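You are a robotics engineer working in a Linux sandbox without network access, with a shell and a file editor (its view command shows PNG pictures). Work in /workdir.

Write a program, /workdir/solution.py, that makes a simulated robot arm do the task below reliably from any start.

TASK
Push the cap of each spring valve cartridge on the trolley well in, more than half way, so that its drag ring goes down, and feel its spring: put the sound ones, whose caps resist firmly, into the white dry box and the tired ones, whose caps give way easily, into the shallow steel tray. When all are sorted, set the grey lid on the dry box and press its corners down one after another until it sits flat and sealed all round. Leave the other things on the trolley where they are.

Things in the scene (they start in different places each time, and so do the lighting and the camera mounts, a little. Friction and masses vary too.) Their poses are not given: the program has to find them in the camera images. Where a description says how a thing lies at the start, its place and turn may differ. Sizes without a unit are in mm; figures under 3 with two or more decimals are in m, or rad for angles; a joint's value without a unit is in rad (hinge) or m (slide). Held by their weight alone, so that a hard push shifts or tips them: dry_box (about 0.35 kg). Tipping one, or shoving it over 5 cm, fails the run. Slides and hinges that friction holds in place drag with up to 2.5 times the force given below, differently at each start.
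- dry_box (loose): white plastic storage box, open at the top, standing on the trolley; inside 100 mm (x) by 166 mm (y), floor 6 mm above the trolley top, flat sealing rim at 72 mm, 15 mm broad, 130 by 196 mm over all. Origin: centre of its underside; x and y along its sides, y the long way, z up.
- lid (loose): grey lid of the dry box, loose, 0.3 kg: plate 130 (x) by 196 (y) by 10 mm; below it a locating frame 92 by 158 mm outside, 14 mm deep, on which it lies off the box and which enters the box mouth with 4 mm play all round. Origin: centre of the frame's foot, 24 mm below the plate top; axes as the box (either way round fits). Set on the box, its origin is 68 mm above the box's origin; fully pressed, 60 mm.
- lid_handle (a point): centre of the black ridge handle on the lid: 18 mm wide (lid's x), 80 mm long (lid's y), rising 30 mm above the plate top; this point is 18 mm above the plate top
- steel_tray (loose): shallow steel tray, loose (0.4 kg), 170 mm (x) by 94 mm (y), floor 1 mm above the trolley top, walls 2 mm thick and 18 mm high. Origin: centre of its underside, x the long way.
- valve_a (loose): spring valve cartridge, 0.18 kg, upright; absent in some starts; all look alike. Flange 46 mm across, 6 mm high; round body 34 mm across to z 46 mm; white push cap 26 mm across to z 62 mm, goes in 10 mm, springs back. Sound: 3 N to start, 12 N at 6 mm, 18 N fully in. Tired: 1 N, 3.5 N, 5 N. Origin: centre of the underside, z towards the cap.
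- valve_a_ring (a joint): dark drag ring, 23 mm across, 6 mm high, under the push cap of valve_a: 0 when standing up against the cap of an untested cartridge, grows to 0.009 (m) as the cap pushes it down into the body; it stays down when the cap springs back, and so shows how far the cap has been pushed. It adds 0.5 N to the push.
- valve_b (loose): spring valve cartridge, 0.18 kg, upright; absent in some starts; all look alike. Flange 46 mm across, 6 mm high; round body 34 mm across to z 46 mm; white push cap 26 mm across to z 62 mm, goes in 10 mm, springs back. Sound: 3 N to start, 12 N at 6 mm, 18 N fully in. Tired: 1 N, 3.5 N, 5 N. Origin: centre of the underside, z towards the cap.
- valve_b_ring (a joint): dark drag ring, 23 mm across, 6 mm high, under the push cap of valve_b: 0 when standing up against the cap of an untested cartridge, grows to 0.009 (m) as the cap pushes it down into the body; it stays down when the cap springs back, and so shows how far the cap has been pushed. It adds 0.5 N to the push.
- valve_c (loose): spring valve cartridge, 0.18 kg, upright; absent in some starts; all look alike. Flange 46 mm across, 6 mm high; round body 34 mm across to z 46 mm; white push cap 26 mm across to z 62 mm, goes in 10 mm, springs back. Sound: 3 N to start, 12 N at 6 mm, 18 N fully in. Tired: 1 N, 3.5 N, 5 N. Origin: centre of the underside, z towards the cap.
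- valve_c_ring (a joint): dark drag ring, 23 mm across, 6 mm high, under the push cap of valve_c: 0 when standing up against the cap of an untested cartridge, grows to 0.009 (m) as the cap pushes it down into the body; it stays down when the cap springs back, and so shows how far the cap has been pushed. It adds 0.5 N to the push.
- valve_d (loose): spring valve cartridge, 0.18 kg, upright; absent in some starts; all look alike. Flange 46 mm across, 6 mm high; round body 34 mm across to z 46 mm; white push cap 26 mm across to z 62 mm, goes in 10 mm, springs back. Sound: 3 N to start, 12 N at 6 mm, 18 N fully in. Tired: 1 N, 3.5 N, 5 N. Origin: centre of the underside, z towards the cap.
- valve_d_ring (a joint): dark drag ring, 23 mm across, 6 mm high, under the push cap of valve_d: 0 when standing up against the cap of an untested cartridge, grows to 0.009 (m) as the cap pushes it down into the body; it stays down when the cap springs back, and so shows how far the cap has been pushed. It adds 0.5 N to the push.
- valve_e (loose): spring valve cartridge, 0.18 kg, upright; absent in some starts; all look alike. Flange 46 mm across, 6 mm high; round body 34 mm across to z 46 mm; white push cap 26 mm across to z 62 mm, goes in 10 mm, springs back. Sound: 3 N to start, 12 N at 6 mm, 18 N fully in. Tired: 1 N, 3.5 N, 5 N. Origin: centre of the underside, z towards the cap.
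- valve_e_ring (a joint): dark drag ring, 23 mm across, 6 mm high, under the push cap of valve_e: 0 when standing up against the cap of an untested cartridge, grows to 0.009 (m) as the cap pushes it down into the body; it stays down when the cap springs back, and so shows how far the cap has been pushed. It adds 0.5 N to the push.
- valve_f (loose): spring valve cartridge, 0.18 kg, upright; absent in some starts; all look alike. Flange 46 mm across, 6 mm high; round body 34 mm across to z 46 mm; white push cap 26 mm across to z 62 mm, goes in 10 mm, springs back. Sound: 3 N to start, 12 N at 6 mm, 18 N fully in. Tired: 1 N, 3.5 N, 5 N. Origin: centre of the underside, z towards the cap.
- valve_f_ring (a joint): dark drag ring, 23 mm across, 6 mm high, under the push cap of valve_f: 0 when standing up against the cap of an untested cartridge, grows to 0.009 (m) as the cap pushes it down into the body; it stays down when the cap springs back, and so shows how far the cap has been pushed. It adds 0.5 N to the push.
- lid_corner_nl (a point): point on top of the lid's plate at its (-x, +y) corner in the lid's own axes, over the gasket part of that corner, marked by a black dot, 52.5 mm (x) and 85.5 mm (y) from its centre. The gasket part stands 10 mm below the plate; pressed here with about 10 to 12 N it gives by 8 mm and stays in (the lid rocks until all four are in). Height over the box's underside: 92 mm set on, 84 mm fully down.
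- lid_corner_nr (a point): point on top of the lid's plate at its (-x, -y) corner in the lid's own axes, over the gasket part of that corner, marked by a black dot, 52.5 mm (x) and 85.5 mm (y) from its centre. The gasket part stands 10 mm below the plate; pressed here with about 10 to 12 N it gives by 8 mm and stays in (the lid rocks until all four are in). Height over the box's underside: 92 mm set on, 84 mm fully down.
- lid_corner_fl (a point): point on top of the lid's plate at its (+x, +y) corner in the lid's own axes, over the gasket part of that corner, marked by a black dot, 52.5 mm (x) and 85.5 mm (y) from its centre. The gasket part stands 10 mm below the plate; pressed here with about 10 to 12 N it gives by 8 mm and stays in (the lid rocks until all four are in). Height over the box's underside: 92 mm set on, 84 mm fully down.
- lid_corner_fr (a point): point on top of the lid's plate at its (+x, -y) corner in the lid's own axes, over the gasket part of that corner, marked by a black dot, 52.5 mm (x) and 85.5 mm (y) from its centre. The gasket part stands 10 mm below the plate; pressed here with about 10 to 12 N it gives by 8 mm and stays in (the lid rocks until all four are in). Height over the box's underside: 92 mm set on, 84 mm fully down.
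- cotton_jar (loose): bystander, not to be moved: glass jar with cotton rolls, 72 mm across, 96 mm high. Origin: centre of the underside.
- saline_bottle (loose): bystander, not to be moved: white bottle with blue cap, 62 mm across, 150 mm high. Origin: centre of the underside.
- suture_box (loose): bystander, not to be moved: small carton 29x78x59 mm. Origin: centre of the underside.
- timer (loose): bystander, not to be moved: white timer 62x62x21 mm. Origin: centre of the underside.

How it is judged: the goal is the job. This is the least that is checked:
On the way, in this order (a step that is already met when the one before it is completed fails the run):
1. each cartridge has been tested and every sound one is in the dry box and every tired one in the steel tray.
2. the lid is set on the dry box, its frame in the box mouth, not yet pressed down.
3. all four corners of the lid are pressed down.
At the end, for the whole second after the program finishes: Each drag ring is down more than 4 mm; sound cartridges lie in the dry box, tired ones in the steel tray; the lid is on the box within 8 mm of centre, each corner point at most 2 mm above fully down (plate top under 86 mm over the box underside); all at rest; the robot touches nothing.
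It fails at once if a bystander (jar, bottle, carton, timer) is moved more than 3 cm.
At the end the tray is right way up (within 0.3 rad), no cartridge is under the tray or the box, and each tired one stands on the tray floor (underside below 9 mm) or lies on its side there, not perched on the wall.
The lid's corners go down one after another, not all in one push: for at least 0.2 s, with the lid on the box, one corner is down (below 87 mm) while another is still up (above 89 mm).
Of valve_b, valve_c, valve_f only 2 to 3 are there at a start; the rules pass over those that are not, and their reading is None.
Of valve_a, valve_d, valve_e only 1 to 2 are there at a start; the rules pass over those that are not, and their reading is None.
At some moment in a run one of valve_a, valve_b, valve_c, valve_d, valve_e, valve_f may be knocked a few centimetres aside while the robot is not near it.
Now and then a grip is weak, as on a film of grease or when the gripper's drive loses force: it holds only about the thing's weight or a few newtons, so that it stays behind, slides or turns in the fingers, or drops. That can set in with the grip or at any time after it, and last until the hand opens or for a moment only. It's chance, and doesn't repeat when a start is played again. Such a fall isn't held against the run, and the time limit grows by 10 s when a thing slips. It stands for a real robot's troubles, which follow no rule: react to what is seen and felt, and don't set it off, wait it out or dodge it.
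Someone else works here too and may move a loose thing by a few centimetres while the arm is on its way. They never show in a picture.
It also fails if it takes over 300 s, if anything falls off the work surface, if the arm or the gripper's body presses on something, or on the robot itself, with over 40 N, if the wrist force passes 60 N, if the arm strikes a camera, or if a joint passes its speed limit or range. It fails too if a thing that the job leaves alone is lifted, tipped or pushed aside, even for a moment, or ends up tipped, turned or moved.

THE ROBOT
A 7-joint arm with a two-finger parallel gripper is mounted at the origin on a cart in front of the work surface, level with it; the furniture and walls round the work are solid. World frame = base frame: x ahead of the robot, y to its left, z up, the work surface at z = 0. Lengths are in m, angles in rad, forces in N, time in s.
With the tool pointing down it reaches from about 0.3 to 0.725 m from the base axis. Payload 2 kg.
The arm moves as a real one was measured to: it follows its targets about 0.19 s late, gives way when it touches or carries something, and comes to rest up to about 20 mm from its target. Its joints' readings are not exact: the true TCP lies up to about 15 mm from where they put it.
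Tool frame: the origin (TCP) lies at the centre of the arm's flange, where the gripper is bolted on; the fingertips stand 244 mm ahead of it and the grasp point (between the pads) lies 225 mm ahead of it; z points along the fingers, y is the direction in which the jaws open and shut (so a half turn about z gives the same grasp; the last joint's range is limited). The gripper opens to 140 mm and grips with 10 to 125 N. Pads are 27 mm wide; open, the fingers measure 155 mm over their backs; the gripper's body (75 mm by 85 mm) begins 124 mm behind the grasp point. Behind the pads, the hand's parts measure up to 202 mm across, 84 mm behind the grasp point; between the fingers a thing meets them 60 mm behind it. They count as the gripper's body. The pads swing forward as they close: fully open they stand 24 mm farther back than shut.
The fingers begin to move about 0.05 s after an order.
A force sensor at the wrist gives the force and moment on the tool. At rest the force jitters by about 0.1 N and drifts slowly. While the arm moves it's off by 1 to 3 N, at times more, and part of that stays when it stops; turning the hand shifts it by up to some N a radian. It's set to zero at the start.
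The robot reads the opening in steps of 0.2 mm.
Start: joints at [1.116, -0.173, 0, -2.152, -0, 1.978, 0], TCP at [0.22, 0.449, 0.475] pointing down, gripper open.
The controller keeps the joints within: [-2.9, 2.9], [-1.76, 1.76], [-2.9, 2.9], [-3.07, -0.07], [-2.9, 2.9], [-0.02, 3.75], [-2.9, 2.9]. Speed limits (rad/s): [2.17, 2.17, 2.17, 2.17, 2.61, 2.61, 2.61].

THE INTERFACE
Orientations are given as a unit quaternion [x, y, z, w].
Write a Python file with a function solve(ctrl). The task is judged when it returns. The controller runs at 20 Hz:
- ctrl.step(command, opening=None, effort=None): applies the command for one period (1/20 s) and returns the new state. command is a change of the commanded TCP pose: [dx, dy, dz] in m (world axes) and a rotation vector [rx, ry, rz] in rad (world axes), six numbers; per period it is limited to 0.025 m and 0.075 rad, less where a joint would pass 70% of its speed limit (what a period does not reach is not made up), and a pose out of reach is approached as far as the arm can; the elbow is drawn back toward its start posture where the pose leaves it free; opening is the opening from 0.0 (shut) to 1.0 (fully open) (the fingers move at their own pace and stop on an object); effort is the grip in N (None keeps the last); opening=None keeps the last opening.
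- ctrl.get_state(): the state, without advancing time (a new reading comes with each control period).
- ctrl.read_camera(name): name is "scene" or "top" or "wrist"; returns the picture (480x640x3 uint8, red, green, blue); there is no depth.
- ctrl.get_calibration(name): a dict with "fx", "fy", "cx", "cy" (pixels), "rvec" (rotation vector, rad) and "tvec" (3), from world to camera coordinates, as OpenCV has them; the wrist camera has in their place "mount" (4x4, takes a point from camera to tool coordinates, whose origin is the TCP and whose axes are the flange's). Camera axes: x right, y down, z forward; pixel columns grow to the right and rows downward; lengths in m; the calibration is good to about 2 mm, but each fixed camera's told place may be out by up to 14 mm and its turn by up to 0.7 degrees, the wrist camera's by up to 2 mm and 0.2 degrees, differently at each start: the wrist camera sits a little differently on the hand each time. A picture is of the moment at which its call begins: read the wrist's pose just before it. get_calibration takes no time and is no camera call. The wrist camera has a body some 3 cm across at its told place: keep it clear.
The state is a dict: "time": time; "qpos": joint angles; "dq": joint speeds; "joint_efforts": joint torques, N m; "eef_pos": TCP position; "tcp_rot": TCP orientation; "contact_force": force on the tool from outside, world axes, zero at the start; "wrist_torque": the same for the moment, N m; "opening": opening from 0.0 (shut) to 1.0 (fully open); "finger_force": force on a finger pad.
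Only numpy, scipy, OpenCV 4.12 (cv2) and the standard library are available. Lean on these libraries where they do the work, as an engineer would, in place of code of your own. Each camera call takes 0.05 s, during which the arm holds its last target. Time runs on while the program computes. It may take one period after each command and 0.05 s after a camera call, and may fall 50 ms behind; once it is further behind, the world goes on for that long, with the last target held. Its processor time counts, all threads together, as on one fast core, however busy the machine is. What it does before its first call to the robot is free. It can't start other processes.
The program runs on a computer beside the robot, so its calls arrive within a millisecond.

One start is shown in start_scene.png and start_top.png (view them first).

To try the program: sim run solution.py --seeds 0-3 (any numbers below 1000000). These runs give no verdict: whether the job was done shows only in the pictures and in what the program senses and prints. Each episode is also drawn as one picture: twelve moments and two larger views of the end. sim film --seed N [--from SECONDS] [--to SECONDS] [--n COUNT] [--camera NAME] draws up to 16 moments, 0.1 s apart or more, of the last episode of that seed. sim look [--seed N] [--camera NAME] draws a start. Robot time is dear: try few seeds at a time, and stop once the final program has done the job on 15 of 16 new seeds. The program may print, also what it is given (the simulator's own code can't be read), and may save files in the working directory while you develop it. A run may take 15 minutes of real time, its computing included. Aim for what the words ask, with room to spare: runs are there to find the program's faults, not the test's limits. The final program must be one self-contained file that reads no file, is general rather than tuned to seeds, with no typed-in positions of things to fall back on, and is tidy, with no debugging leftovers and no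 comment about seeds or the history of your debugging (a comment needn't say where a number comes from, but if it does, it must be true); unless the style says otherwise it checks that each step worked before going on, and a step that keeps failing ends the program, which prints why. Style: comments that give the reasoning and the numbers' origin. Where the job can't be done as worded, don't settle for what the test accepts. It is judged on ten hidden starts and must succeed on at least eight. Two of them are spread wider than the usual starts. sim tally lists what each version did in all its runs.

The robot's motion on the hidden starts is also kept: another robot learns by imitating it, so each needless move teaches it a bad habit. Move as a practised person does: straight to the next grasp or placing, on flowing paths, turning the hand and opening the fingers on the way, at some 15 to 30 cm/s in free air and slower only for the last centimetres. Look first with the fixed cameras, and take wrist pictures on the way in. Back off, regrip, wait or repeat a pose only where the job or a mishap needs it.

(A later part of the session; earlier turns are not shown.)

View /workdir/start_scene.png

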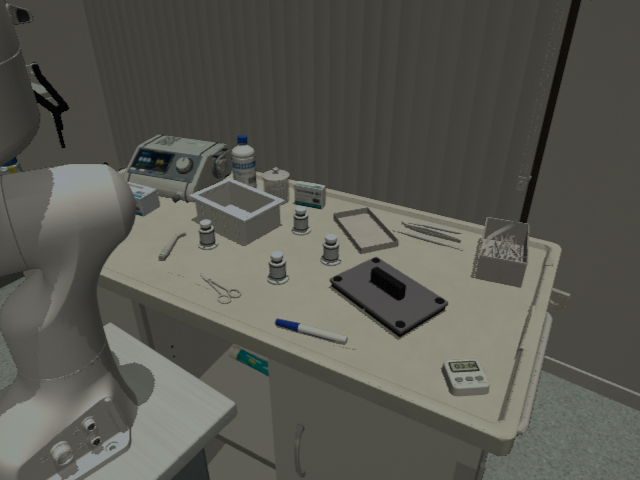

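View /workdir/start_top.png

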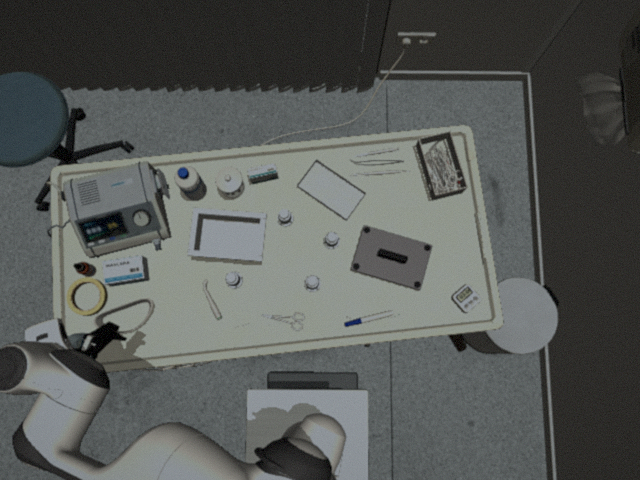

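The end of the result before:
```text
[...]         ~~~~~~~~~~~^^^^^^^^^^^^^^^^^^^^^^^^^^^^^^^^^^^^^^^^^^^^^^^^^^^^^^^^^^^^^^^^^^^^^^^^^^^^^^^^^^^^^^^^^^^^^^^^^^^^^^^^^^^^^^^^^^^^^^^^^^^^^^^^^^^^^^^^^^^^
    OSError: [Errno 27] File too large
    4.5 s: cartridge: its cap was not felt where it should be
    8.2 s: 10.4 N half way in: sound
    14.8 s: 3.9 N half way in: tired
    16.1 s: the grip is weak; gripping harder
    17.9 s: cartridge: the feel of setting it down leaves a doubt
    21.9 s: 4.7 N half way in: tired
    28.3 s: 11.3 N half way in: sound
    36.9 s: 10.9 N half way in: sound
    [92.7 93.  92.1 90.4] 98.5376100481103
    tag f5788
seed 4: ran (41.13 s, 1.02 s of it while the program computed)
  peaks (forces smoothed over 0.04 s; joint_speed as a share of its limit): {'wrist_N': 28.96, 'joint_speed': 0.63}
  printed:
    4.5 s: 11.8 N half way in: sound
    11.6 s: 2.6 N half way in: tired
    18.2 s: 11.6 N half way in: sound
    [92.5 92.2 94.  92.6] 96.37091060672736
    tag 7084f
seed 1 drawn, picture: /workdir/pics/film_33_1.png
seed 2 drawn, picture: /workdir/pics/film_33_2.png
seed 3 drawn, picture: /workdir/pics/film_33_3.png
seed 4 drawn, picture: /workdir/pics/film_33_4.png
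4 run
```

View /workdir/pics/film_33_3.png

```bash
cd /workdir; head -40 data/n_f5788.txt | cut -c1-400; for t in e10ce 6a4c9 f5788 7084f; do echo; grep -E "push|lower|valves" data/n_$t.txt | grep -v "^.*push.*62\.[0-9]/" | cut -c1-100 | head -30 | grep -E "lower|valves"; grep "fit box" data/n_$t.txt | grep wrist | tail -3; sed -n '/pick_lid/,$p' data/n_$t.txt | cut -c1-500; done
```

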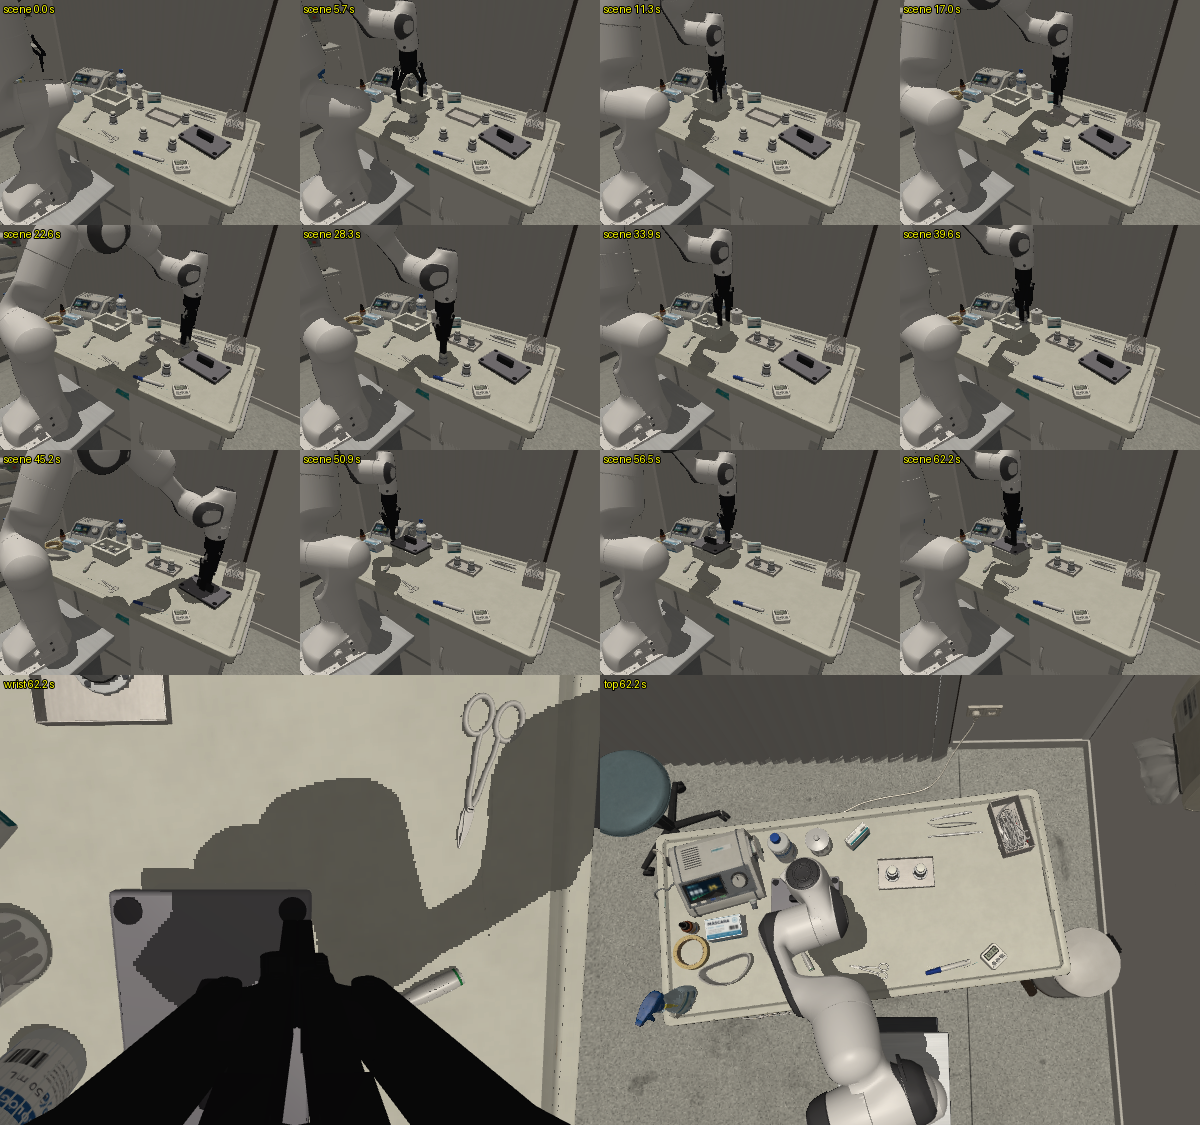

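```text
0.92 valves [(0.82, [440.0, -226.0]), (0.79, [418.0, -86.0]), (0.78, [620.0, 101.0]), (0.75, [427.0, 116.0]), (0.74, [658.0, -165.0]), (0.45, [716.0, 107.0])]
1.07 survey ('box', [530.0, 236.0]) ('tray', [624.0, -56.0]) ('lid', [567.0, -314.0]) ('bottle', [694.0, 312.0]) ('jar', [715.0, 204.0]) ('jar', [710.0, 321.0]) ('carton', [734.0, 90.0]) ('carton', [692.0, -390.0]) ('carton', [708.0, -360.0]) ('carton', [589.0, 392.0]) ('valve', [440.0, -226.0]) ('valve', [418.0, -86.0]) ('valve', [620.0, 101.0]) ('valve', [427.0, 116.0]) ('valve', [658.0, -165.0]
1.07 approach
1.07 grip_yaw 1.2056789194250865
2.27    fit valve pic 2 wrist [441.2 123.6  -8.5] yaw -0.000 [-0.  0.] m 0.62 sh 1.00 tip [350.4 240.7 159.8]
2.27 grip_yaw 1.3365786133246613
2.57    fit valve pic 3 wrist [438.8 125.5  -3.7] yaw -0.000 [-0.  0.] m 0.43 sh 1.00 tip [389.5 180.8 136.9]
2.87    fit valve pic 4 wrist [437.6 126.7  -3.3] yaw -0.000 [-0.  0.] m 0.45 sh 1.00 tip [423.8 136.7 105.7]
2.92 travel None err [ -7.1   6.1  80.6 -21.5]
3.97 push [ 438.1  126.2   58.3 1336.6] 100.8/0.0 99.1/-0.0 97.4/0.8 95.3/1.2 92.7/1.0 89.7/0.9 86.4/1.1 83.0/0.5 79.7/0.8 76.5/0.2 73.6/0.7 70.7/0.6 67.8/4.7 65.7/7.8 64.5/9.2 63.9/10.4 63.5/11.3 62.9/12.3 62.0/14.0 60.7/15.5 59.2/17.7 58.5/28.4 lat [-6.3 -2.1 28.4]
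4.47 find_again
5.37 travel None err [-1.7  2.1 -7.5  2.3]
5.81    fit valve pic 5 wrist [433.8 118.9  25.7] yaw -2.402 [729.9 666.9] m 0.17 sh 1.00 tip [429.9 127.  127.3]
5.81    fit valve pic 5 wrist [423.2 125.8  23.9] yaw -2.652 [873.3 463.8] m 0.17 sh 1.00 tip [429.9 127.  127.3]
5.81    fit valve pic 5 wrist [360.9  57.6  23.2] yaw 0.885 [-624.1 -766.7] m 0.22 sh 1.00 tip [429.9 127.  127.3]
5.81    fit valve pic 5 wrist [403.9 224.8  25.4] yaw -2.376 [712.8 685.3] m 0.17 sh 1.00 tip [429.9 127.  127.3]
5.81    fit valve pic 5 wrist [499.4 207.4   2.4] yaw 0.100 [0.4 0. ] m 0.20 sh 0.54 tip [429.9 127.  127.3]
5.81    fit valve pic 5 wrist [405.2 133.6  23.6] yaw 2.965 [ 973.4 -173.5] m 0.19 sh 1.00 tip [429.9 127.  127.3]
5.81    fit valve pic 5 wrist [465.1 145.3  24.3] yaw 0.581 [-826.6 -542.5] m 0.14 sh 1.00 tip [429.9 127.  127.3]
5.81    fit valve pic 5 wrist [507.3 147.8  24.9] yaw -1.344 [-221.5  963.6] m 0.16 sh 0.61 tip [429.9 127.  127.3]
5.86    fit valve pic 5 wrist [496.8  97.   24.9] yaw -0.465 [-883.6  443.7] m 0.15 sh 1.00 tip [429.9 127.  127.3]
5.86    fit valve pic 5 wrist [432.1 121.8   2.1] yaw 0.100 [ 1.9 -0.8] m 0.06 sh 1.00 tip [429.9 127.  127.3]
5.86    fit valve pic 5 wrist [437.7 124.5   3.9] yaw 0.050 [-5.2  3. ] m 0.44 sh 1.00 tip [429.9 127.  127.3]
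5.86    fit valve pic 5 wrist [321.   29.3   2.4] yaw 0.050 [-2.   0.4] m 0.13 sh 1.00 tip [429.9 127.  127.3]
5.86    fit valve pic 5 wrist [417.5 152.4   2.2] yaw 0.100 [-0.1  1.6] m 0.09 sh 1.00 tip [429.9 127.  127.3]
5.86    fit valve pic 5 wrist [384.8 194.2   1.9] yaw -0.000 [ 0.5 -0.4] m 0.08 sh 0.87 tip [429.9 127.  127.3]
6.01    fit valve pic 6 wrist [437.7 124.4   4.3] yaw 0.050 [-5.2  3. ] m 0.44 sh 1.00 tip [431.2 126.2 125.2]
6.01 approach
6.01 grip_yaw 1.3365786133246613
6.16    fit valve pic 7 wrist [437.5 124.4   4.5] yaw 0.050 [-5.2  3. ] m 0.43 sh 1.00 tip [431.9 126.  125.6]
6.16 travel None err [-5.7  1.6 97.2  1.2]
7.46 push [ 437.2  124.6   66.4 1336.6] 125.6/0.0 123.4/1.0 120.4/0.7 116.5/0.5 111.9/-0.4 107.1/-0.3 102.6/-0.1 98.6/0.1 94.9/0.1 91.5/0.3 88.3/-0.1 85.3/-0.2 82.4/0.1 79.6/-0.0 76.7/-0.4 73.9/-0.1 71.1/-0.1 68.2/2.3 66.1/5.9 64.9/7.7 64.3/8.8 63.9/9.5 63.3/10.3 62.3/11.5 61.1/13.3 59.6/15.3 58.7/30.3 lat [-6.8 -2.2 30.3]
8.21 pick
9.06 lower False err [-1.9 -0.7 -0.8 -0.1]
9.26 grip gap 31.2 [  0.4   0.3 267. ]
9.26 place
9.26 choose_slot (array([  0., -50.,   6.]), np.float64(1.5707963267948966))
9.46    fit box pic 8 wrist [536.7 225.1   6.7] yaw 0.178 [-0.  0.] m 0.00 sh 0.00 tip [436.7 123.9  30.2]
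9.46    fit box pic 8 wrist [486.7 210.1   6.7] yaw -0.272 [-0.  0.] m 0.00 sh 0.00 tip [436.7 123.9  30.2]
9.46    fit box pic 8 wrist [541.7 245.1   6.7] yaw 0.028 [-0.  0.] m 0.00 sh 0.00 tip [436.7 123.9  30.2]

0.77 valves [(0.72, [501.0, -116.0]), (0.7, [493.0, 22.0]), (0.67, [619.0, 187.0])]
5.67 lower False err [-2.4  0.8 -1.6  1.3]
8.22 lower True err [-0.9  0.1 -1.7  1.4]
12.67 lower False err [-2.9 -0.4  1.7  1.7]
15.32 lower True err [-0.4 -0.5  1.2  0.1]
20.02 lower False err [-3.9  1.4  2.4 -1.6]
23.52 lower True err [-0.8 -0.1  1.2  1.2]
23.72 valves []
27.27 lower False err [-0.2  0.2  1.3  0.8]
30.97 lower True err [-0.4 -0.2 -2.9 -0.1]
22.32    fit box pic 30 wrist [513.6 225.1   6.2] yaw 0.116 [-18.1   3.2] m 0.84 sh 0.68 tip [503.4 246.5 141.1]
22.32    fit box pic 30 wrist [518.5 183.6   6.6] yaw 0.118 [-18.2  -1. ] m 0.57 sh 0.72 tip [503.4 246.5 141.1]
22.62    fit box pic 31 wrist [513.4 225.6   6.4] yaw 0.117 [-21.9   5. ] m 0.86 sh 0.72 tip [504.3 270.6 130.7]
23.72 pick_lid
25.67    fit lid pic 34 wrist [ 539.7 -266.3   10.5] yaw 1.475 [0.5 3. ] m 0.87 sh 0.51 tip [533.7 -73.3  93.4]
25.67    fit lid pic 34 wrist [ 551.  -263.4    6.4] yaw 1.502 [ 0.4 -0.3] m 0.08 sh 0.52 tip [533.7 -73.3  93.4]
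25.97    fit lid pic 35 wrist [ 539.8 -267.8    6.7] yaw 1.477 [-3.4  2.5] m 0.64 sh 0.76 tip [ 537.7 -150.    96.9]
26.27    fit lid pic 36 wrist [ 539.2 -268.8    5.3] yaw 1.478 [-4.4  2.7] m 0.87 sh 0.73 tip [ 537.6 -226.4   96.1]
26.57    fit lid pic 37 wrist [ 538.9 -269.2    4.6] yaw 1.479 [-7.6  7.3] m 0.90 sh 0.67 tip [ 538.8 -257.6   81.5]
26.62 travel None err [ 0.2  5.8 41.5 17. ]
27.27 lower False err [-0.2  0.2  1.3  0.8]
27.52 grip gap 16.0 [ -0.5   1.  275.4]
27.52 set_lid_on
27.72    fit box pic 38 scene [518.4 220.6   0. ] yaw 0.133 [-0. -0.] m 0.72 sh 1.00 tip [ 539.4 -267.9   36.6]
27.72    fit box pic 38 scene [518.4 220.5   0. ] yaw 0.132 [-0. -0.] m 0.72 sh 1.00 tip [ 539.4 -267.9   36.6]
28.02    fit box pic 39 scene [518.4 220.6   0. ] yaw 0.133 [-0. -0.] m 0.72 sh 1.00 tip [ 540.8 -267.5   71. ]
28.02    fit box pic 39 scene [518.4 220.5   0. ] yaw 0.132 [-0. -0.] m 0.72 sh 1.00 tip [ 540.8 -267.5   71. ]
28.32    fit box pic 40 scene [518.4 220.6   0. ] yaw 0.133 [-0. -0.] m 0.72 sh 1.00 tip [ 542.7 -219.9  136.3]
28.32    fit box pic 40 scene [518.4 220.5   0. ] yaw 0.132 [-0. -0.] m 0.72 sh 1.00 tip [ 542.7 -219.9  136.3]
28.62    fit box pic 41 scene [518.4 220.6   0. ] yaw 0.133 [-0. -0.] m 0.72 sh 1.00 tip [ 534.8 -132.8  152.2]
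28.62    fit box pic 41 scene [518.4 220.6   0. ] yaw 0.133 [-0. -0.] m 0.72 sh 1.00 tip [ 534.8 -132.8  152.2]
28.92    fit box pic 42 scene [518.4 220.6   0. ] yaw 0.133 [-0. -0.] m 0.72 sh 1.00 tip [528.3 -54.6 154.2]
28.92    fit box pic 42 scene [518.4 220.6   0. ] yaw 0.132 [-0. -0.] m 0.72 sh 1.00 tip [528.3 -54.6 154.2]
29.22    fit box pic 43 scene [518.1 221.6   0. ] yaw 0.134 [-0. -0.] m 0.39 sh 1.00 tip [522.3  27.1 156. ]
29.22    fit box pic 43 scene [518.1 221.6   0. ] yaw 0.133 [-0. -0.] m 0.39 sh 1.00 tip [522.3  27.1 156. ]
29.52    fit lid pic 44 wrist [515.6 104.9 124.1] yaw 2.826 [-18.3  -9. ] m 0.82 sh 0.56 tip [513.6 105.2 155.6]
29.82    fit lid pic 45 wrist [514.3 183.9 122.6] yaw 3.090 [-19.9 -22.7] m 0.82 sh 0.56 tip [512.3 183.5 154.1]
30.12    fit lid pic 46 wrist [509.8 216.2 112.5] yaw -3.062 [ -7.1 -19.2] m 0.80 sh 0.56 tip [508.2 215.6 144. ]
30.17 travel None err [ -1.7  -6.1  33.5 -19.8]
30.97 lower True err [-0.4 -0.2 -2.9 -0.1]
31.12 seal
31.32    fit lid pic 47 wrist [511.5 225.4  72.2] yaw -3.024 [-15.  -16.9] m 0.83 sh 0.65 tip [510.6 224.7 104.7]
31.62    fit lid pic 48 wrist [511.8 224.9  72. ] yaw -3.025 [-17.9 -14.6] m 0.87 sh 0.68 tip [509.9 226.2 132.4]
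32.32 travel None err [ 1.5 -4.2 29.3 -0.3]
33.42 push [ 451.1  300.2   98.4 1685.7] 125.6/0.0 122.4/-0.5 119.8/-0.1 117.5/0.3 115.3/0.1 113.1/-0.1 110.7/0.2 108.2/0.1 105.6/0.7 102.8/0.4 99.9/-0.2 98.3/10.5 98.3/10.3 98.2/11.4 98.0/11.4 97.8/11.9 97.2/12.6 96.2/13.8 94.5/14.8 92.5/22.7 92.3/24.5 92.2/26.7 92.1/28.4 lat [-3.6 -2.  28.4]
34.87 travel None err [-6.  -1.6 14.1 -0.3]
35.97 push [ 552.4  312.1   98.4 1685.7] 112.2/0.0 112.5/-0.2 113.5/1.4 114.0/1.1 113.6/1.1 112.6/1.5 110.7/1.5 108.2/1.1 105.2/0.5 101.9/0.5 99.2/7.9 98.5/7.9 98.3/8.7 97.9/9.0 97.2/9.5 96.0/10.4 94.3/11.2 92.8/23.7 92.8/21.8 92.7/22.9 92.6/25.0 92.5/26.3 92.4/28.0 lat [-2.6 -0.7 28. ]
38.72 travel None err [-2.8 -0.5 18.6 -0.5]
39.87 push [ 571.5  149.2   98.4 1685.7] 114.6/0.0 114.5/0.4 114.4/0.7 113.9/0.0 112.9/0.4 111.4/0.6 109.5/0.7 106.9/0.4 103.7/0.6 100.2/6.7 98.7/7.7 98.3/8.4 98.1/8.6 97.8/9.3 97.0/9.9 95.7/10.7 93.9/11.9 92.1/30.1 92.2/22.2 92.1/23.2 92.0/24.4 91.9/25.6 91.8/27.2 91.7/28.8 lat [-1.  -0.5 28.8]
41.47 travel None err [ 0.1 -1.2 22.7  1.1]
42.57 push [ 470.2  137.3   98.4 1685.7] 116.8/0.0 116.3/0.3 115.9/0.7 115.2/0.4 113.8/0.3 111.8/0.5 109.4/0.7 106.6/0.6 103.6/0.2 100.3/0.5 97.8/7.0 96.7/7.3 95.9/7.3 95.1/7.8 93.9/8.5 92.2/9.0 90.4/35.6 90.5/20.9 90.4/22.2 90.3/22.1 90.3/23.2 90.2/25.6 90.1/29.4 lat [-2.7 -1.2 29.4]

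1.13 valves [(0.72, [596.0, -156.0]), (0.68, [445.0, 60.0]), (0.66, [474.0, -128.0]), (0.63, [449.0,
5.63 lower False err [-3.4  0.6  1.   0.1]
8.18 lower True err [-1.4  0.4  2.   0.5]
12.18 lower False err [-0.2  0.3 -0.5 -4.6]
15.03 lower True err [-0.3  1.   1.4  0.2]
19.18 lower False err [-3.2 -0.6  0.3  0.5]
21.83 lower True err [-1.  -0.9  1.5 -0.1]
25.68 lower False err [-2.3  0.8  2.1  0.5]
28.48 lower True err [ 0.2 -0.3  3.2  1.1]
28.68 valves [(0.35, [344.0, -116.0])]
31.93 lower False err [-2.  -0.2  0.7 -0.9]
35.43 lower True err [ 1.4 -0.3 -1.8 -1.1]
27.28    fit box pic 40 wrist [571.4 -45.5   4.1] yaw 2.994 [-13.9   8.2] m 0.40 sh 0.72 tip [556.5  -6.7 142.7]
27.58    fit box pic 41 wrist [580.2  15.8   4.6] yaw 2.998 [-21.4   8.6] m 0.92 sh 0.55 tip [573.3   8.5 130.3]
27.58    fit box pic 41 wrist [575.1 -18.9   4.9] yaw 2.996 [-20.7   8.7] m 0.52 sh 0.69 tip [573.3   8.5 130.3]
28.68 pick_lid
29.63    fit lid pic 44 wrist [528.5 250.9   6.4] yaw 0.950 [0.2 0.1] m 0.26 sh 0.23 tip [566.3  76.1 109.2]
29.63    fit lid pic 44 wrist [548.6 232.7   9.8] yaw 1.220 [0.2 0.8] m 0.48 sh 0.17 tip [566.3  76.1 109.2]
29.93    fit lid pic 45 wrist [523.9 244.7   6.9] yaw 1.211 [-0.3 -0.3] m 0.75 sh 0.31 tip [553.2 126.6 109.7]
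30.23    fit lid pic 46 wrist [521.4 245.1   7.4] yaw 1.207 [1.2 0.3] m 0.56 sh 0.50 tip [536.6 182.6 108.4]
30.53    fit lid pic 47 wrist [524.2 244.4   5.7] yaw 1.202 [2.2 2.5] m 0.71 sh 0.66 tip [522.4 228.4  88.8]
30.83    fit lid pic 48 wrist [523.  244.1   4. ] yaw 1.209 [-1.8  4.6] m 0.85 sh 0.67 tip [519.9 239.8  78.1]
31.13    fit lid pic 49 wrist [522.9 244.2   3.6] yaw 1.207 [-5.8  6.1] m 0.87 sh 0.68 tip [519.2 244.4  72.2]
31.33    fit lid pic 50 wrist [522.9 244.2   3.7] yaw 1.207 [-9.5  7.2] m 0.87 sh 0.68 tip [521.  243.4  70.6]
31.33 travel None err [-1.6 -1.1 35.8 -2. ]
31.93 lower False err [-2.  -0.2  0.7 -0.9]
32.18 grip gap 16.0 [ -0.9  -0.7 275. ]
32.18 set_lid_on
32.38    fit box pic 51 scene [580.5  17.1   0. ] yaw 3.012 [-0. -0.] m 0.27 sh 1.00 tip [522.1 244.9  35. ]
32.38    fit box pic 51 scene [580.4  17.1   0. ] yaw 3.012 [-0. -0.] m 0.27 sh 1.00 tip [522.1 244.9  35. ]
32.68    fit box pic 52 scene [580.9  17.    0. ] yaw 3.012 [-0. -0.] m 0.24 sh 1.00 tip [522.6 243.4  70.7]
32.68    fit box pic 52 scene [580.8  16.9   0. ] yaw 3.013 [-0. -0.] m 0.24 sh 1.00 tip [522.6 243.4  70.7]
32.98    fit box pic 53 scene [581.2  16.9   0. ] yaw 3.021 [-0. -0.] m 0.19 sh 1.00 tip [523.7 244.1 135.1]
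32.98    fit box pic 53 scene [574.9 -30.    0. ] yaw 3.024 [-0. -0.] m 0.18 sh 1.00 tip [523.7 244.1 135.1]
33.28    fit box pic 54 scene [581.2  16.9   0. ] yaw 3.022 [-0. -0.] m 0.04 sh 1.00 tip [531.7 212.2 150. ]
33.28    fit box pic 54 scene [635.6   9.9   0. ] yaw 3.007 [-0. -0.] m 0.22 sh 1.00 tip [531.7 212.2 150. ]
33.58    fit box pic 55 scene [580.8  15.6   0. ] yaw 3.034 [-0. -0.] m -0.04 sh 1.00 tip [548.6 152.6 151.6]
33.58    fit box pic 55 scene [630.1  63.1   0. ] yaw 2.728 [-0. -0.] m 0.18 sh 1.00 tip [548.6 152.6 151.6]
33.88    fit lid pic 56 wrist [559.5  99.1 123.3] yaw 0.350 [-13.6  17.5] m 0.87 sh 0.53 tip [559.6  99.3 154.5]
34.18    fit lid pic 57 wrist [569.2  43.8 121.9] yaw 0.042 [-11.3  22.7] m 0.89 sh 0.53 tip [569.4  43.9 153.1]
34.48    fit lid pic 58 wrist [578.9  22.9 109.9] yaw -0.103 [-4.8 24.1] m 0.88 sh 0.53 tip [579.1  23.  141.1]
34.48 travel None err [-0.1  6.7 35.6 40.5]
35.43 lower True err [ 1.4 -0.3 -1.8 -1.1]
35.58 seal
35.78    fit lid pic 59 wrist [580.3  16.6  71.2] yaw -0.148 [-8.7 20. ] m 0.91 sh 0.65 tip [579.6  17.4 103.2]
36.08    fit lid pic 60 wrist [580.4  15.9  72.1] yaw -0.148 [-9.9 17.2] m 0.96 sh 0.68 tip [580.3  15.7 130.5]
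36.68 travel None err [ 4.3  4.4 36.3 -2.4]
37.68 push [ 517.7  -57.1   96.5 1429.6] 133.1/0.0 128.8/-1.0 125.1/-0.8 121.8/-1.0 118.8/-0.9 115.8/-0.7 112.8/-0.6 109.8/-0.4 106.7/-0.7 103.7/-0.5 100.6/-1.0 98.3/8.9 98.1/7.9 98.0/10.0 97.8/10.0 97.5/10.7 96.9/11.6 95.9/12.8 94.3/13.7 92.4/15.3 92.0/23.6 lat [-5.3 -0.1 23.6]
39.23 travel None err [-2.2 -8.3 25.9  0.6]
40.33 push [ 541.8  105.1   96.5 1429.6] 120.0/0.0 118.8/-0.3 117.5/0.0 116.1/0.9 114.4/0.4 112.4/0.7 109.8/0.3 106.8/0.4 103.6/0.3 100.3/0.1 98.1/8.3 97.7/8.6 97.6/9.0 97.2/8.8 96.5/9.6 95.3/10.4 93.5/11.0 91.8/27.4 91.8/22.7 91.7/23.9 91.6/26.1 91.5/27.3 91.4/29.0 lat [-2.8 -0.8 29. ]
41.98 travel None err [-2.6 -1.5 19.1  0.4]
43.08 push [ 642.7   90.    96.5 1429.6] 114.3/0.0 115.0/1.1 115.1/1.1 114.5/1.4 113.4/1.4 111.7/1.6 109.4/2.5 106.4/2.0 102.9/1.6 100.0/9.0 99.2/9.4 99.0/9.8 98.7/10.3 98.2/10.6 97.4/11.3 96.1/11.9 94.4/12.9 93.0/23.6 93.0/22.7 93.0/23.7 92.9/25.3 92.8/26.7 92.7/28.5 lat [-1.8  0.5 28.5]
44.73 travel None err [-0.8 10.2 22.7  0.3]
45.83 push [ 618.6  -72.1   96.5 1429.6] 120.7/0.0 119.7/0.3 118.5/0.3 116.9/0.8 114.9/0.1 112.4/-0.2 109.7/0.3 106.7/0.2 103.6/0.3 100.4/6.7 98.8/6.7 98.3/6.9 97.8/7.3 97.1/7.7 95.8/8.4 94.1/8.6 92.0/31.2 92.0/20.9 92.0/21.1 91.9/21.5 91.8/21.9 91.8/23.6 91.7/26.3 lat [-1.3  0.1 26.3]

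0.92 valves [(0.82, [440.0, -226.0]), (0.79, [418.0, -86.0]), (0.78, [620.0, 101.0]), (0.75, [427.0,
9.06 lower False err [-1.9 -0.7 -0.8 -0.1]
11.76 lower True err [ 0.4  0.1  1.1 -0.3]
15.61 lower False err [-2.1  0.6  0.   0.4]
17.81 lower True err [-0.9 -0.2 -2.3  1.7]
22.77 lower False err [-1.4  1.6 -0.5  0.7]
25.02 lower True err [-0.6 -0.9 -0.9 -0.5]
29.12 lower False err [-0.6  0.8  0.2  0.2]
32.52 lower True err [ 1.4  0.1  1.9 -0.2]
37.72 lower False err [-0.1 -0.   2.7 -0.3]
41.37 lower True err [ 1.1 -0.9  1.2  1.3]
41.57 valves [(0.44, [728.0, 115.0])]
45.12 lower False err [-0.1 -0.   1.   0.7]
49.27 lower True err [ 0.6 -0.8 -2.8 -0.7]
40.22    fit box pic 50 wrist [543.4 194.7   8.1] yaw 0.011 [-20.9   8.6] m 0.33 sh 0.71 tip [536.1 222.8 140.1]
40.42    fit box pic 51 wrist [542.8 244.1   6.5] yaw 0.006 [-22.8  10.2] m 0.71 sh 0.55 tip [541.5 235.5 131.2]
40.42    fit box pic 51 wrist [543.1 203.    7.6] yaw 0.007 [-22.9   9.4] m 0.38 sh 0.72 tip [541.5 235.5 131.2]
41.57 pick_lid
43.52    fit lid pic 54 wrist [ 569.7 -308.9    7.7] yaw 2.962 [-0.4 -0.1] m 0.77 sh 0.37 tip [ 566.3 -109.1   92.9]
43.52    fit lid pic 54 wrist [ 579.6 -306.3   -1.5] yaw 2.979 [0.2 0.2] m 0.03 sh 0.38 tip [ 566.3 -109.1   92.9]
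43.82    fit lid pic 55 wrist [ 569.8 -309.2    6.7] yaw 2.962 [1.1 0.4] m 0.85 sh 0.57 tip [ 567.5 -186.    95.2]
44.12    fit lid pic 56 wrist [ 569.5 -310.     6.1] yaw 2.960 [-4.6  5.5] m 0.89 sh 0.72 tip [ 566.5 -262.5   94.2]
44.42    fit lid pic 57 wrist [ 569.5 -310.1    5.4] yaw 2.959 [-7.1  8.3] m 0.86 sh 0.69 tip [ 568.9 -299.5   81.6]
44.47 travel None err [-0.4  5.6 41.1  3.9]
45.12 lower False err [-0.1 -0.   1.   0.7]
45.37 grip gap 16.0 [ -0.2  -0.5 275.4]
45.37 set_lid_on
45.57    fit box pic 58 scene [542.6 246.    0. ] yaw 0.028 [-0.  0.] m 0.72 sh 1.00 tip [ 569.4 -309.2   37. ]
45.57    fit box pic 58 scene [542.7 246.    0. ] yaw 0.028 [-0.  0.] m 0.72 sh 1.00 tip [ 569.4 -309.2   37. ]
45.87    fit box pic 59 scene [542.6 246.    0. ] yaw 0.028 [-0.  0.] m 0.73 sh 1.00 tip [ 571.5 -309.    72.3]
45.87    fit box pic 59 scene [542.7 246.    0. ] yaw 0.028 [-0.  0.] m 0.73 sh 1.00 tip [ 571.5 -309.    72.3]
46.17    fit box pic 60 scene [542.6 246.    0. ] yaw 0.028 [-0.  0.] m 0.72 sh 1.00 tip [ 571.3 -300.6  137. ]
46.17    fit box pic 60 scene [542.7 246.    0. ] yaw 0.028 [-0.  0.] m 0.72 sh 1.00 tip [ 571.3 -300.6  137. ]
46.47    fit box pic 61 scene [542.6 246.    0. ] yaw 0.028 [-0.  0.] m 0.72 sh 1.00 tip [ 572.1 -232.   150.7]
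46.47    fit box pic 61 scene [542.7 246.    0. ] yaw 0.028 [-0.  0.] m 0.72 sh 1.00 tip [ 572.1 -232.   150.7]
46.77    fit box pic 62 scene [542.6 246.    0. ] yaw 0.028 [-0.  0.] m 0.73 sh 1.00 tip [ 566.6 -145.6  155.9]
46.77    fit box pic 62 scene [542.7 246.    0. ] yaw 0.027 [-0.  0.] m 0.73 sh 1.00 tip [ 566.6 -145.6  155.9]
47.07    fit box pic 63 scene [542.6 246.    0. ] yaw 0.028 [-0.  0.] m 0.72 sh 1.00 tip [558.8 -68.3 156.3]
47.07    fit box pic 63 scene [542.7 246.    0. ] yaw 0.028 [-0.  0.] m 0.73 sh 1.00 tip [558.8 -68.3 156.3]
47.37    fit box pic 64 scene [542.3 246.2   0. ] yaw 0.024 [-0.  0.] m 0.68 sh 1.00 tip [554.4  16.2 154.9]
47.37    fit box pic 64 scene [542.2 246.1   0. ] yaw 0.025 [-0.  0.] m 0.68 sh 1.00 tip [554.4  16.2 154.9]
47.67    fit box pic 65 scene [541.8 246.7   0. ] yaw 0.022 [-0.  0.] m 0.35 sh 1.00 tip [546.8  92.8 156.4]
47.67    fit box pic 65 scene [540.5 246.9   0. ] yaw 0.004 [-0.  0.] m 0.37 sh 1.00 tip [546.8  92.8 156.4]
47.97    fit lid pic 66 wrist [545.  174.4 125.6] yaw 3.127 [-22.7   5. ] m 0.83 sh 0.53 tip [544.3 174.  156.4]
48.27    fit lid pic 67 wrist [541.8 227.6 117.5] yaw -3.139 [-19.9   8.1] m 0.78 sh 0.53 tip [541.2 227.2 148.2]
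48.42    fit lid pic 68 wrist [540.1 236.3 112.1] yaw -3.137 [-16.9  11.5] m 0.81 sh 0.53 tip [539.6 236.  142.9]
48.42 travel None err [-1.3 -8.3 35.9 -2. ]
49.27 lower True err [ 0.6 -0.8 -2.8 -0.7]
49.42 seal
49.62    fit lid pic 69 wrist [542.1 244.2  72.4] yaw -3.139 [-24.    7.4] m 0.87 sh 0.65 tip [541.2 244.4 103.9]
49.92    fit lid pic 70 wrist [542.4 243.9  72.5] yaw -3.140 [-24.9   4.7] m 0.88 sh 0.68 tip [541.5 245.4 132.2]
50.62 travel None err [ 2.3 -4.6 30.5  0. ]
51.62 push [ 490.6  326.    98.5 1577.2] 125.3/0.0 121.8/-1.3 119.0/-1.1 116.7/-0.6 114.7/-0.8 112.7/-1.0 110.6/-0.6 108.3/-0.4 105.8/-0.3 103.1/0.2 100.3/-0.1 98.9/9.7 98.9/9.7 98.8/10.4 98.6/10.4 98.3/10.9 97.8/11.9 96.8/12.7 95.2/13.4 93.3/13.7 92.7/21.7 lat [-4.4 -1.5 21.7]
53.02 travel None err [-5.4 -1.3 14.8 -1.3]
54.12 push [ 592.6  326.2   98.5 1577.2] 112.1/0.0 112.5/-0.9 113.7/0.6 114.4/0.8 114.0/0.5 112.9/0.8 110.9/1.0 108.4/0.9 105.3/0.3 102.0/0.3 99.7/7.1 99.2/7.4 99.1/8.2 98.7/8.7 98.0/9.4 96.7/10.1 95.0/10.5 93.3/25.3 93.3/20.6 93.3/21.7 93.1/23.3 93.0/24.9 93.0/26.3 lat [-2.2 -0.6 26.3]
56.97 travel None err [-2.5 -0.7 16.3 -0.1]
58.12 push [ 592.9  162.2   98.5 1577.2] 114.6/0.0 114.6/0.1 114.5/0.3 114.0/0.5 113.1/0.4 111.7/1.0 109.6/0.5 106.9/0.5 103.7/0.3 100.3/7.5 99.0/8.0 98.8/8.7 98.6/9.0 98.3/9.7 97.5/10.2 96.2/10.7 94.4/12.2 92.5/31.1 92.6/22.0 92.5/23.0 92.4/24.0 92.3/25.3 92.2/26.8 92.1/28.7 lat [-1.  -0.8 28.7]
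59.72 travel None err [ 0.7 -1.8 20.7  1. ]
60.82 push [ 490.9  162.    98.5 1577.2] 116.4/0.0 116.0/-0.3 115.7/0.2 115.0/0.6 113.8/0.7 111.9/0.5 109.6/0.4 106.8/0.1 103.8/-0.0 100.6/0.2 98.0/6.6 97.0/6.4 96.3/6.8 95.5/7.1 94.3/8.1 92.6/8.9 90.7/36.3 90.7/20.5 90.7/21.1 90.6/21.0 90.6/22.5 90.5/25.2 90.4/28.4 lat [-2.4 -1.1 28.4]

0.96 valves [(0.78, [501.0, -51.0]), (0.76, [513.0, -130.0]), (0.72, [412.0, 103.0]), (0.48, [733.0,
5.38 lower False err [-1.2  1.  -2.4  1.1]
8.28 lower True err [1.  1.  2.5 3.5]
12.43 lower False err [-2.2  0.3 -0.2 -0.2]
15.07 lower True err [0.1 0.6 1.3 0.9]
18.98 lower False err [-1.7  1.1  1.9  1.3]
21.57 lower True err [-1.   0.1  3.5  0.9]
21.77 valves [(0.48, [731.0, 138.0]), (0.47, [755.0, 99.0]), (0.36, [354.0, 246.0]), (0.35, [349.0, 
24.57 lower False err [-1.1 -2.3  1.7 -0.1]
27.88 lower True err [-0.2 -0.4 -0.4  3.9]
20.57    fit box pic 29 wrist [642.  -83.2   4.6] yaw 3.033 [-11.2   9.2] m 0.29 sh 0.58 tip [623.1 -81.4 138.9]
20.77    fit box pic 30 wrist [650.5 -27.9   4.1] yaw 2.997 [-12.4  13. ] m 0.60 sh 0.47 tip [636.3 -79.3 128.7]
20.77    fit box pic 30 wrist [646.  -61.5   5.2] yaw 2.985 [-12.8  10.3] m 0.36 sh 0.47 tip [636.3 -79.3 128.7]
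21.77 pick_lid
22.98    fit lid pic 33 wrist [560.4 199.5   2.4] yaw 1.608 [-1.2 -0.9] m 0.62 sh 0.43 tip [608.3  48.3 109.5]
23.27    fit lid pic 34 wrist [559.7 201.4  -0.4] yaw 1.603 [-5.6  2.7] m 0.88 sh 0.72 tip [588.7 102.6 111.5]
23.57    fit lid pic 35 wrist [559.5 200.6   2. ] yaw 1.600 [-10.1   5. ] m 0.88 sh 0.69 tip [567.7 167.5  96.2]
23.88    fit lid pic 36 wrist [559.1 201.4   2.3] yaw 1.600 [-13.1   4.3] m 0.77 sh 0.67 tip [560.7 191.7  75.8]
23.93 travel None err [ 1.4 -7.4 39.8 23.9]
24.57 lower False err [-1.1 -2.3  1.7 -0.1]
24.82 grip gap 16.2 [  0.4  -0.5 275.6]
24.82 set_lid_on
25.02    fit box pic 37 scene [647.8 -23.8  -0. ] yaw 3.009 [0. 0.] m 0.86 sh 1.00 tip [558.8 200.7  33.8]
25.02    fit box pic 37 scene [647.8 -23.8  -0. ] yaw 3.009 [0. 0.] m 0.86 sh 1.00 tip [558.8 200.7  33.8]
25.32    fit box pic 38 scene [647.8 -23.8  -0. ] yaw 3.009 [0. 0.] m 0.86 sh 1.00 tip [559.4 199.1  69.1]
25.32    fit box pic 38 scene [647.8 -23.8  -0. ] yaw 3.009 [0. 0.] m 0.86 sh 1.00 tip [559.4 199.1  69.1]
25.62    fit box pic 39 scene [647.8 -23.8  -0. ] yaw 3.009 [0. 0.] m 0.86 sh 1.00 tip [561.7 196.7 146.9]
25.62    fit box pic 39 scene [647.8 -23.8  -0. ] yaw 3.009 [0. 0.] m 0.86 sh 1.00 tip [561.7 196.7 146.9]
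25.93    fit box pic 40 scene [647.8 -23.8  -0. ] yaw 3.009 [0. 0.] m 0.86 sh 1.00 tip [570.1 165.5 173.5]
25.93    fit box pic 40 scene [647.8 -23.8  -0. ] yaw 3.009 [0. 0.] m 0.86 sh 1.00 tip [570.1 165.5 173.5]
26.23    fit box pic 41 scene [647.9 -24.   -0. ] yaw 3.009 [0. 0.] m 0.75 sh 1.00 tip [593.5 108.2 178.4]
26.23    fit box pic 41 scene [647.9 -24.   -0. ] yaw 3.008 [0. 0.] m 0.75 sh 1.00 tip [593.5 108.2 178.4]
26.52    fit lid pic 42 wrist [613.4  61.3 127.8] yaw 2.459 [-20.3 -17.2] m 0.82 sh 0.55 tip [613.   61.2 159.1]
26.82    fit lid pic 43 wrist [636.9   2.7 120.7] yaw 2.780 [-19.2 -24.1] m 0.75 sh 0.55 tip [636.5   2.4 152.2]
27.12    fit lid pic 44 wrist [647.1 -20.4 113.1] yaw 2.951 [-14.3 -31.7] m 0.85 sh 0.55 tip [646.7 -20.9 144.3]
27.18 travel None err [ -2.3   4.6  33.7 -21. ]
27.88 lower True err [-0.2 -0.4 -0.4  3.9]
28.02 seal
28.23    fit lid pic 45 wrist [648.8 -27.8  72.8] yaw 3.005 [-10.6 -29.1] m 0.75 sh 0.65 tip [650.3 -28.  105.9]
28.52    fit lid pic 46 wrist [648.9 -28.5  72.6] yaw 3.005 [-12.4 -27.5] m 0.79 sh 0.68 tip [649.2 -28.3 131.9]
29.18 travel None err [ 2.8  3.8 34.5  3.6]
30.27 push [ 586.9 -103.2   96.4 1425.4] 128.5/0.0 124.7/-1.2 121.7/-1.0 119.3/-0.5 116.9/-0.3 114.4/-0.2 111.7/-0.1 108.8/-0.4 105.7/-0.3 102.5/-0.3 99.5/8.8 98.9/6.6 98.8/8.2 98.7/9.5 98.5/10.4 97.8/11.1 96.8/12.2 95.4/13.1 93.7/13.5 92.8/21.5 92.7/23.2 92.6/24.8 92.5/26.6 lat [-3.1  0.9 26.6]
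31.88 travel None err [-3.6 -7.3 20.2  2.6]
32.88 push [ 609.3   59.2   96.4 1425.4] 119.0/0.0 117.9/-0.1 116.9/0.0 115.7/0.5 114.2/0.2 112.4/0.0 109.9/0.1 106.9/0.2 103.7/-0.5 100.3/3.0 98.5/6.9 98.3/7.9 98.1/8.0 97.6/8.2 96.7/9.1 95.3/10.2 93.2/10.6 92.5/18.9 92.4/21.5 92.3/23.2 92.2/25.1 lat [-3.4 -0.9 25.1]
34.42 travel None err [-4.7  0.4 12.3  0.2]
35.27 push [ 710.3   45.3   96.4 1425.4] 111.9/0.0 113.8/0.7 115.2/2.0 115.3/1.4 114.3/1.9 112.5/1.3 110.0/1.4 106.9/1.0 103.2/0.7 100.4/8.7 99.7/9.3 99.5/9.6 99.1/10.2 98.5/11.0 97.5/11.5 96.1/12.3 94.5/13.3 94.0/18.7 lat [-3.3  0.4 18.7]
37.42 travel None err [-2.8  0.1 17.1  0.1]
38.48 push [ 688.  -117.1   96.4 1425.4] 111.8/0.0 112.0/0.0 112.0/0.4 111.8/0.4 111.1/0.8 109.9/0.7 108.0/1.2 105.3/1.1 102.1/5.6 100.1/6.4 99.4/7.0 98.9/7.6 98.0/7.8 96.8/8.5 95.0/9.2 93.0/29.3 93.0/20.3 92.9/20.6 92.8/21.0 92.8/22.2 92.7/23.5 92.6/26.1 lat [-1.2 -0.7 26.1]
```

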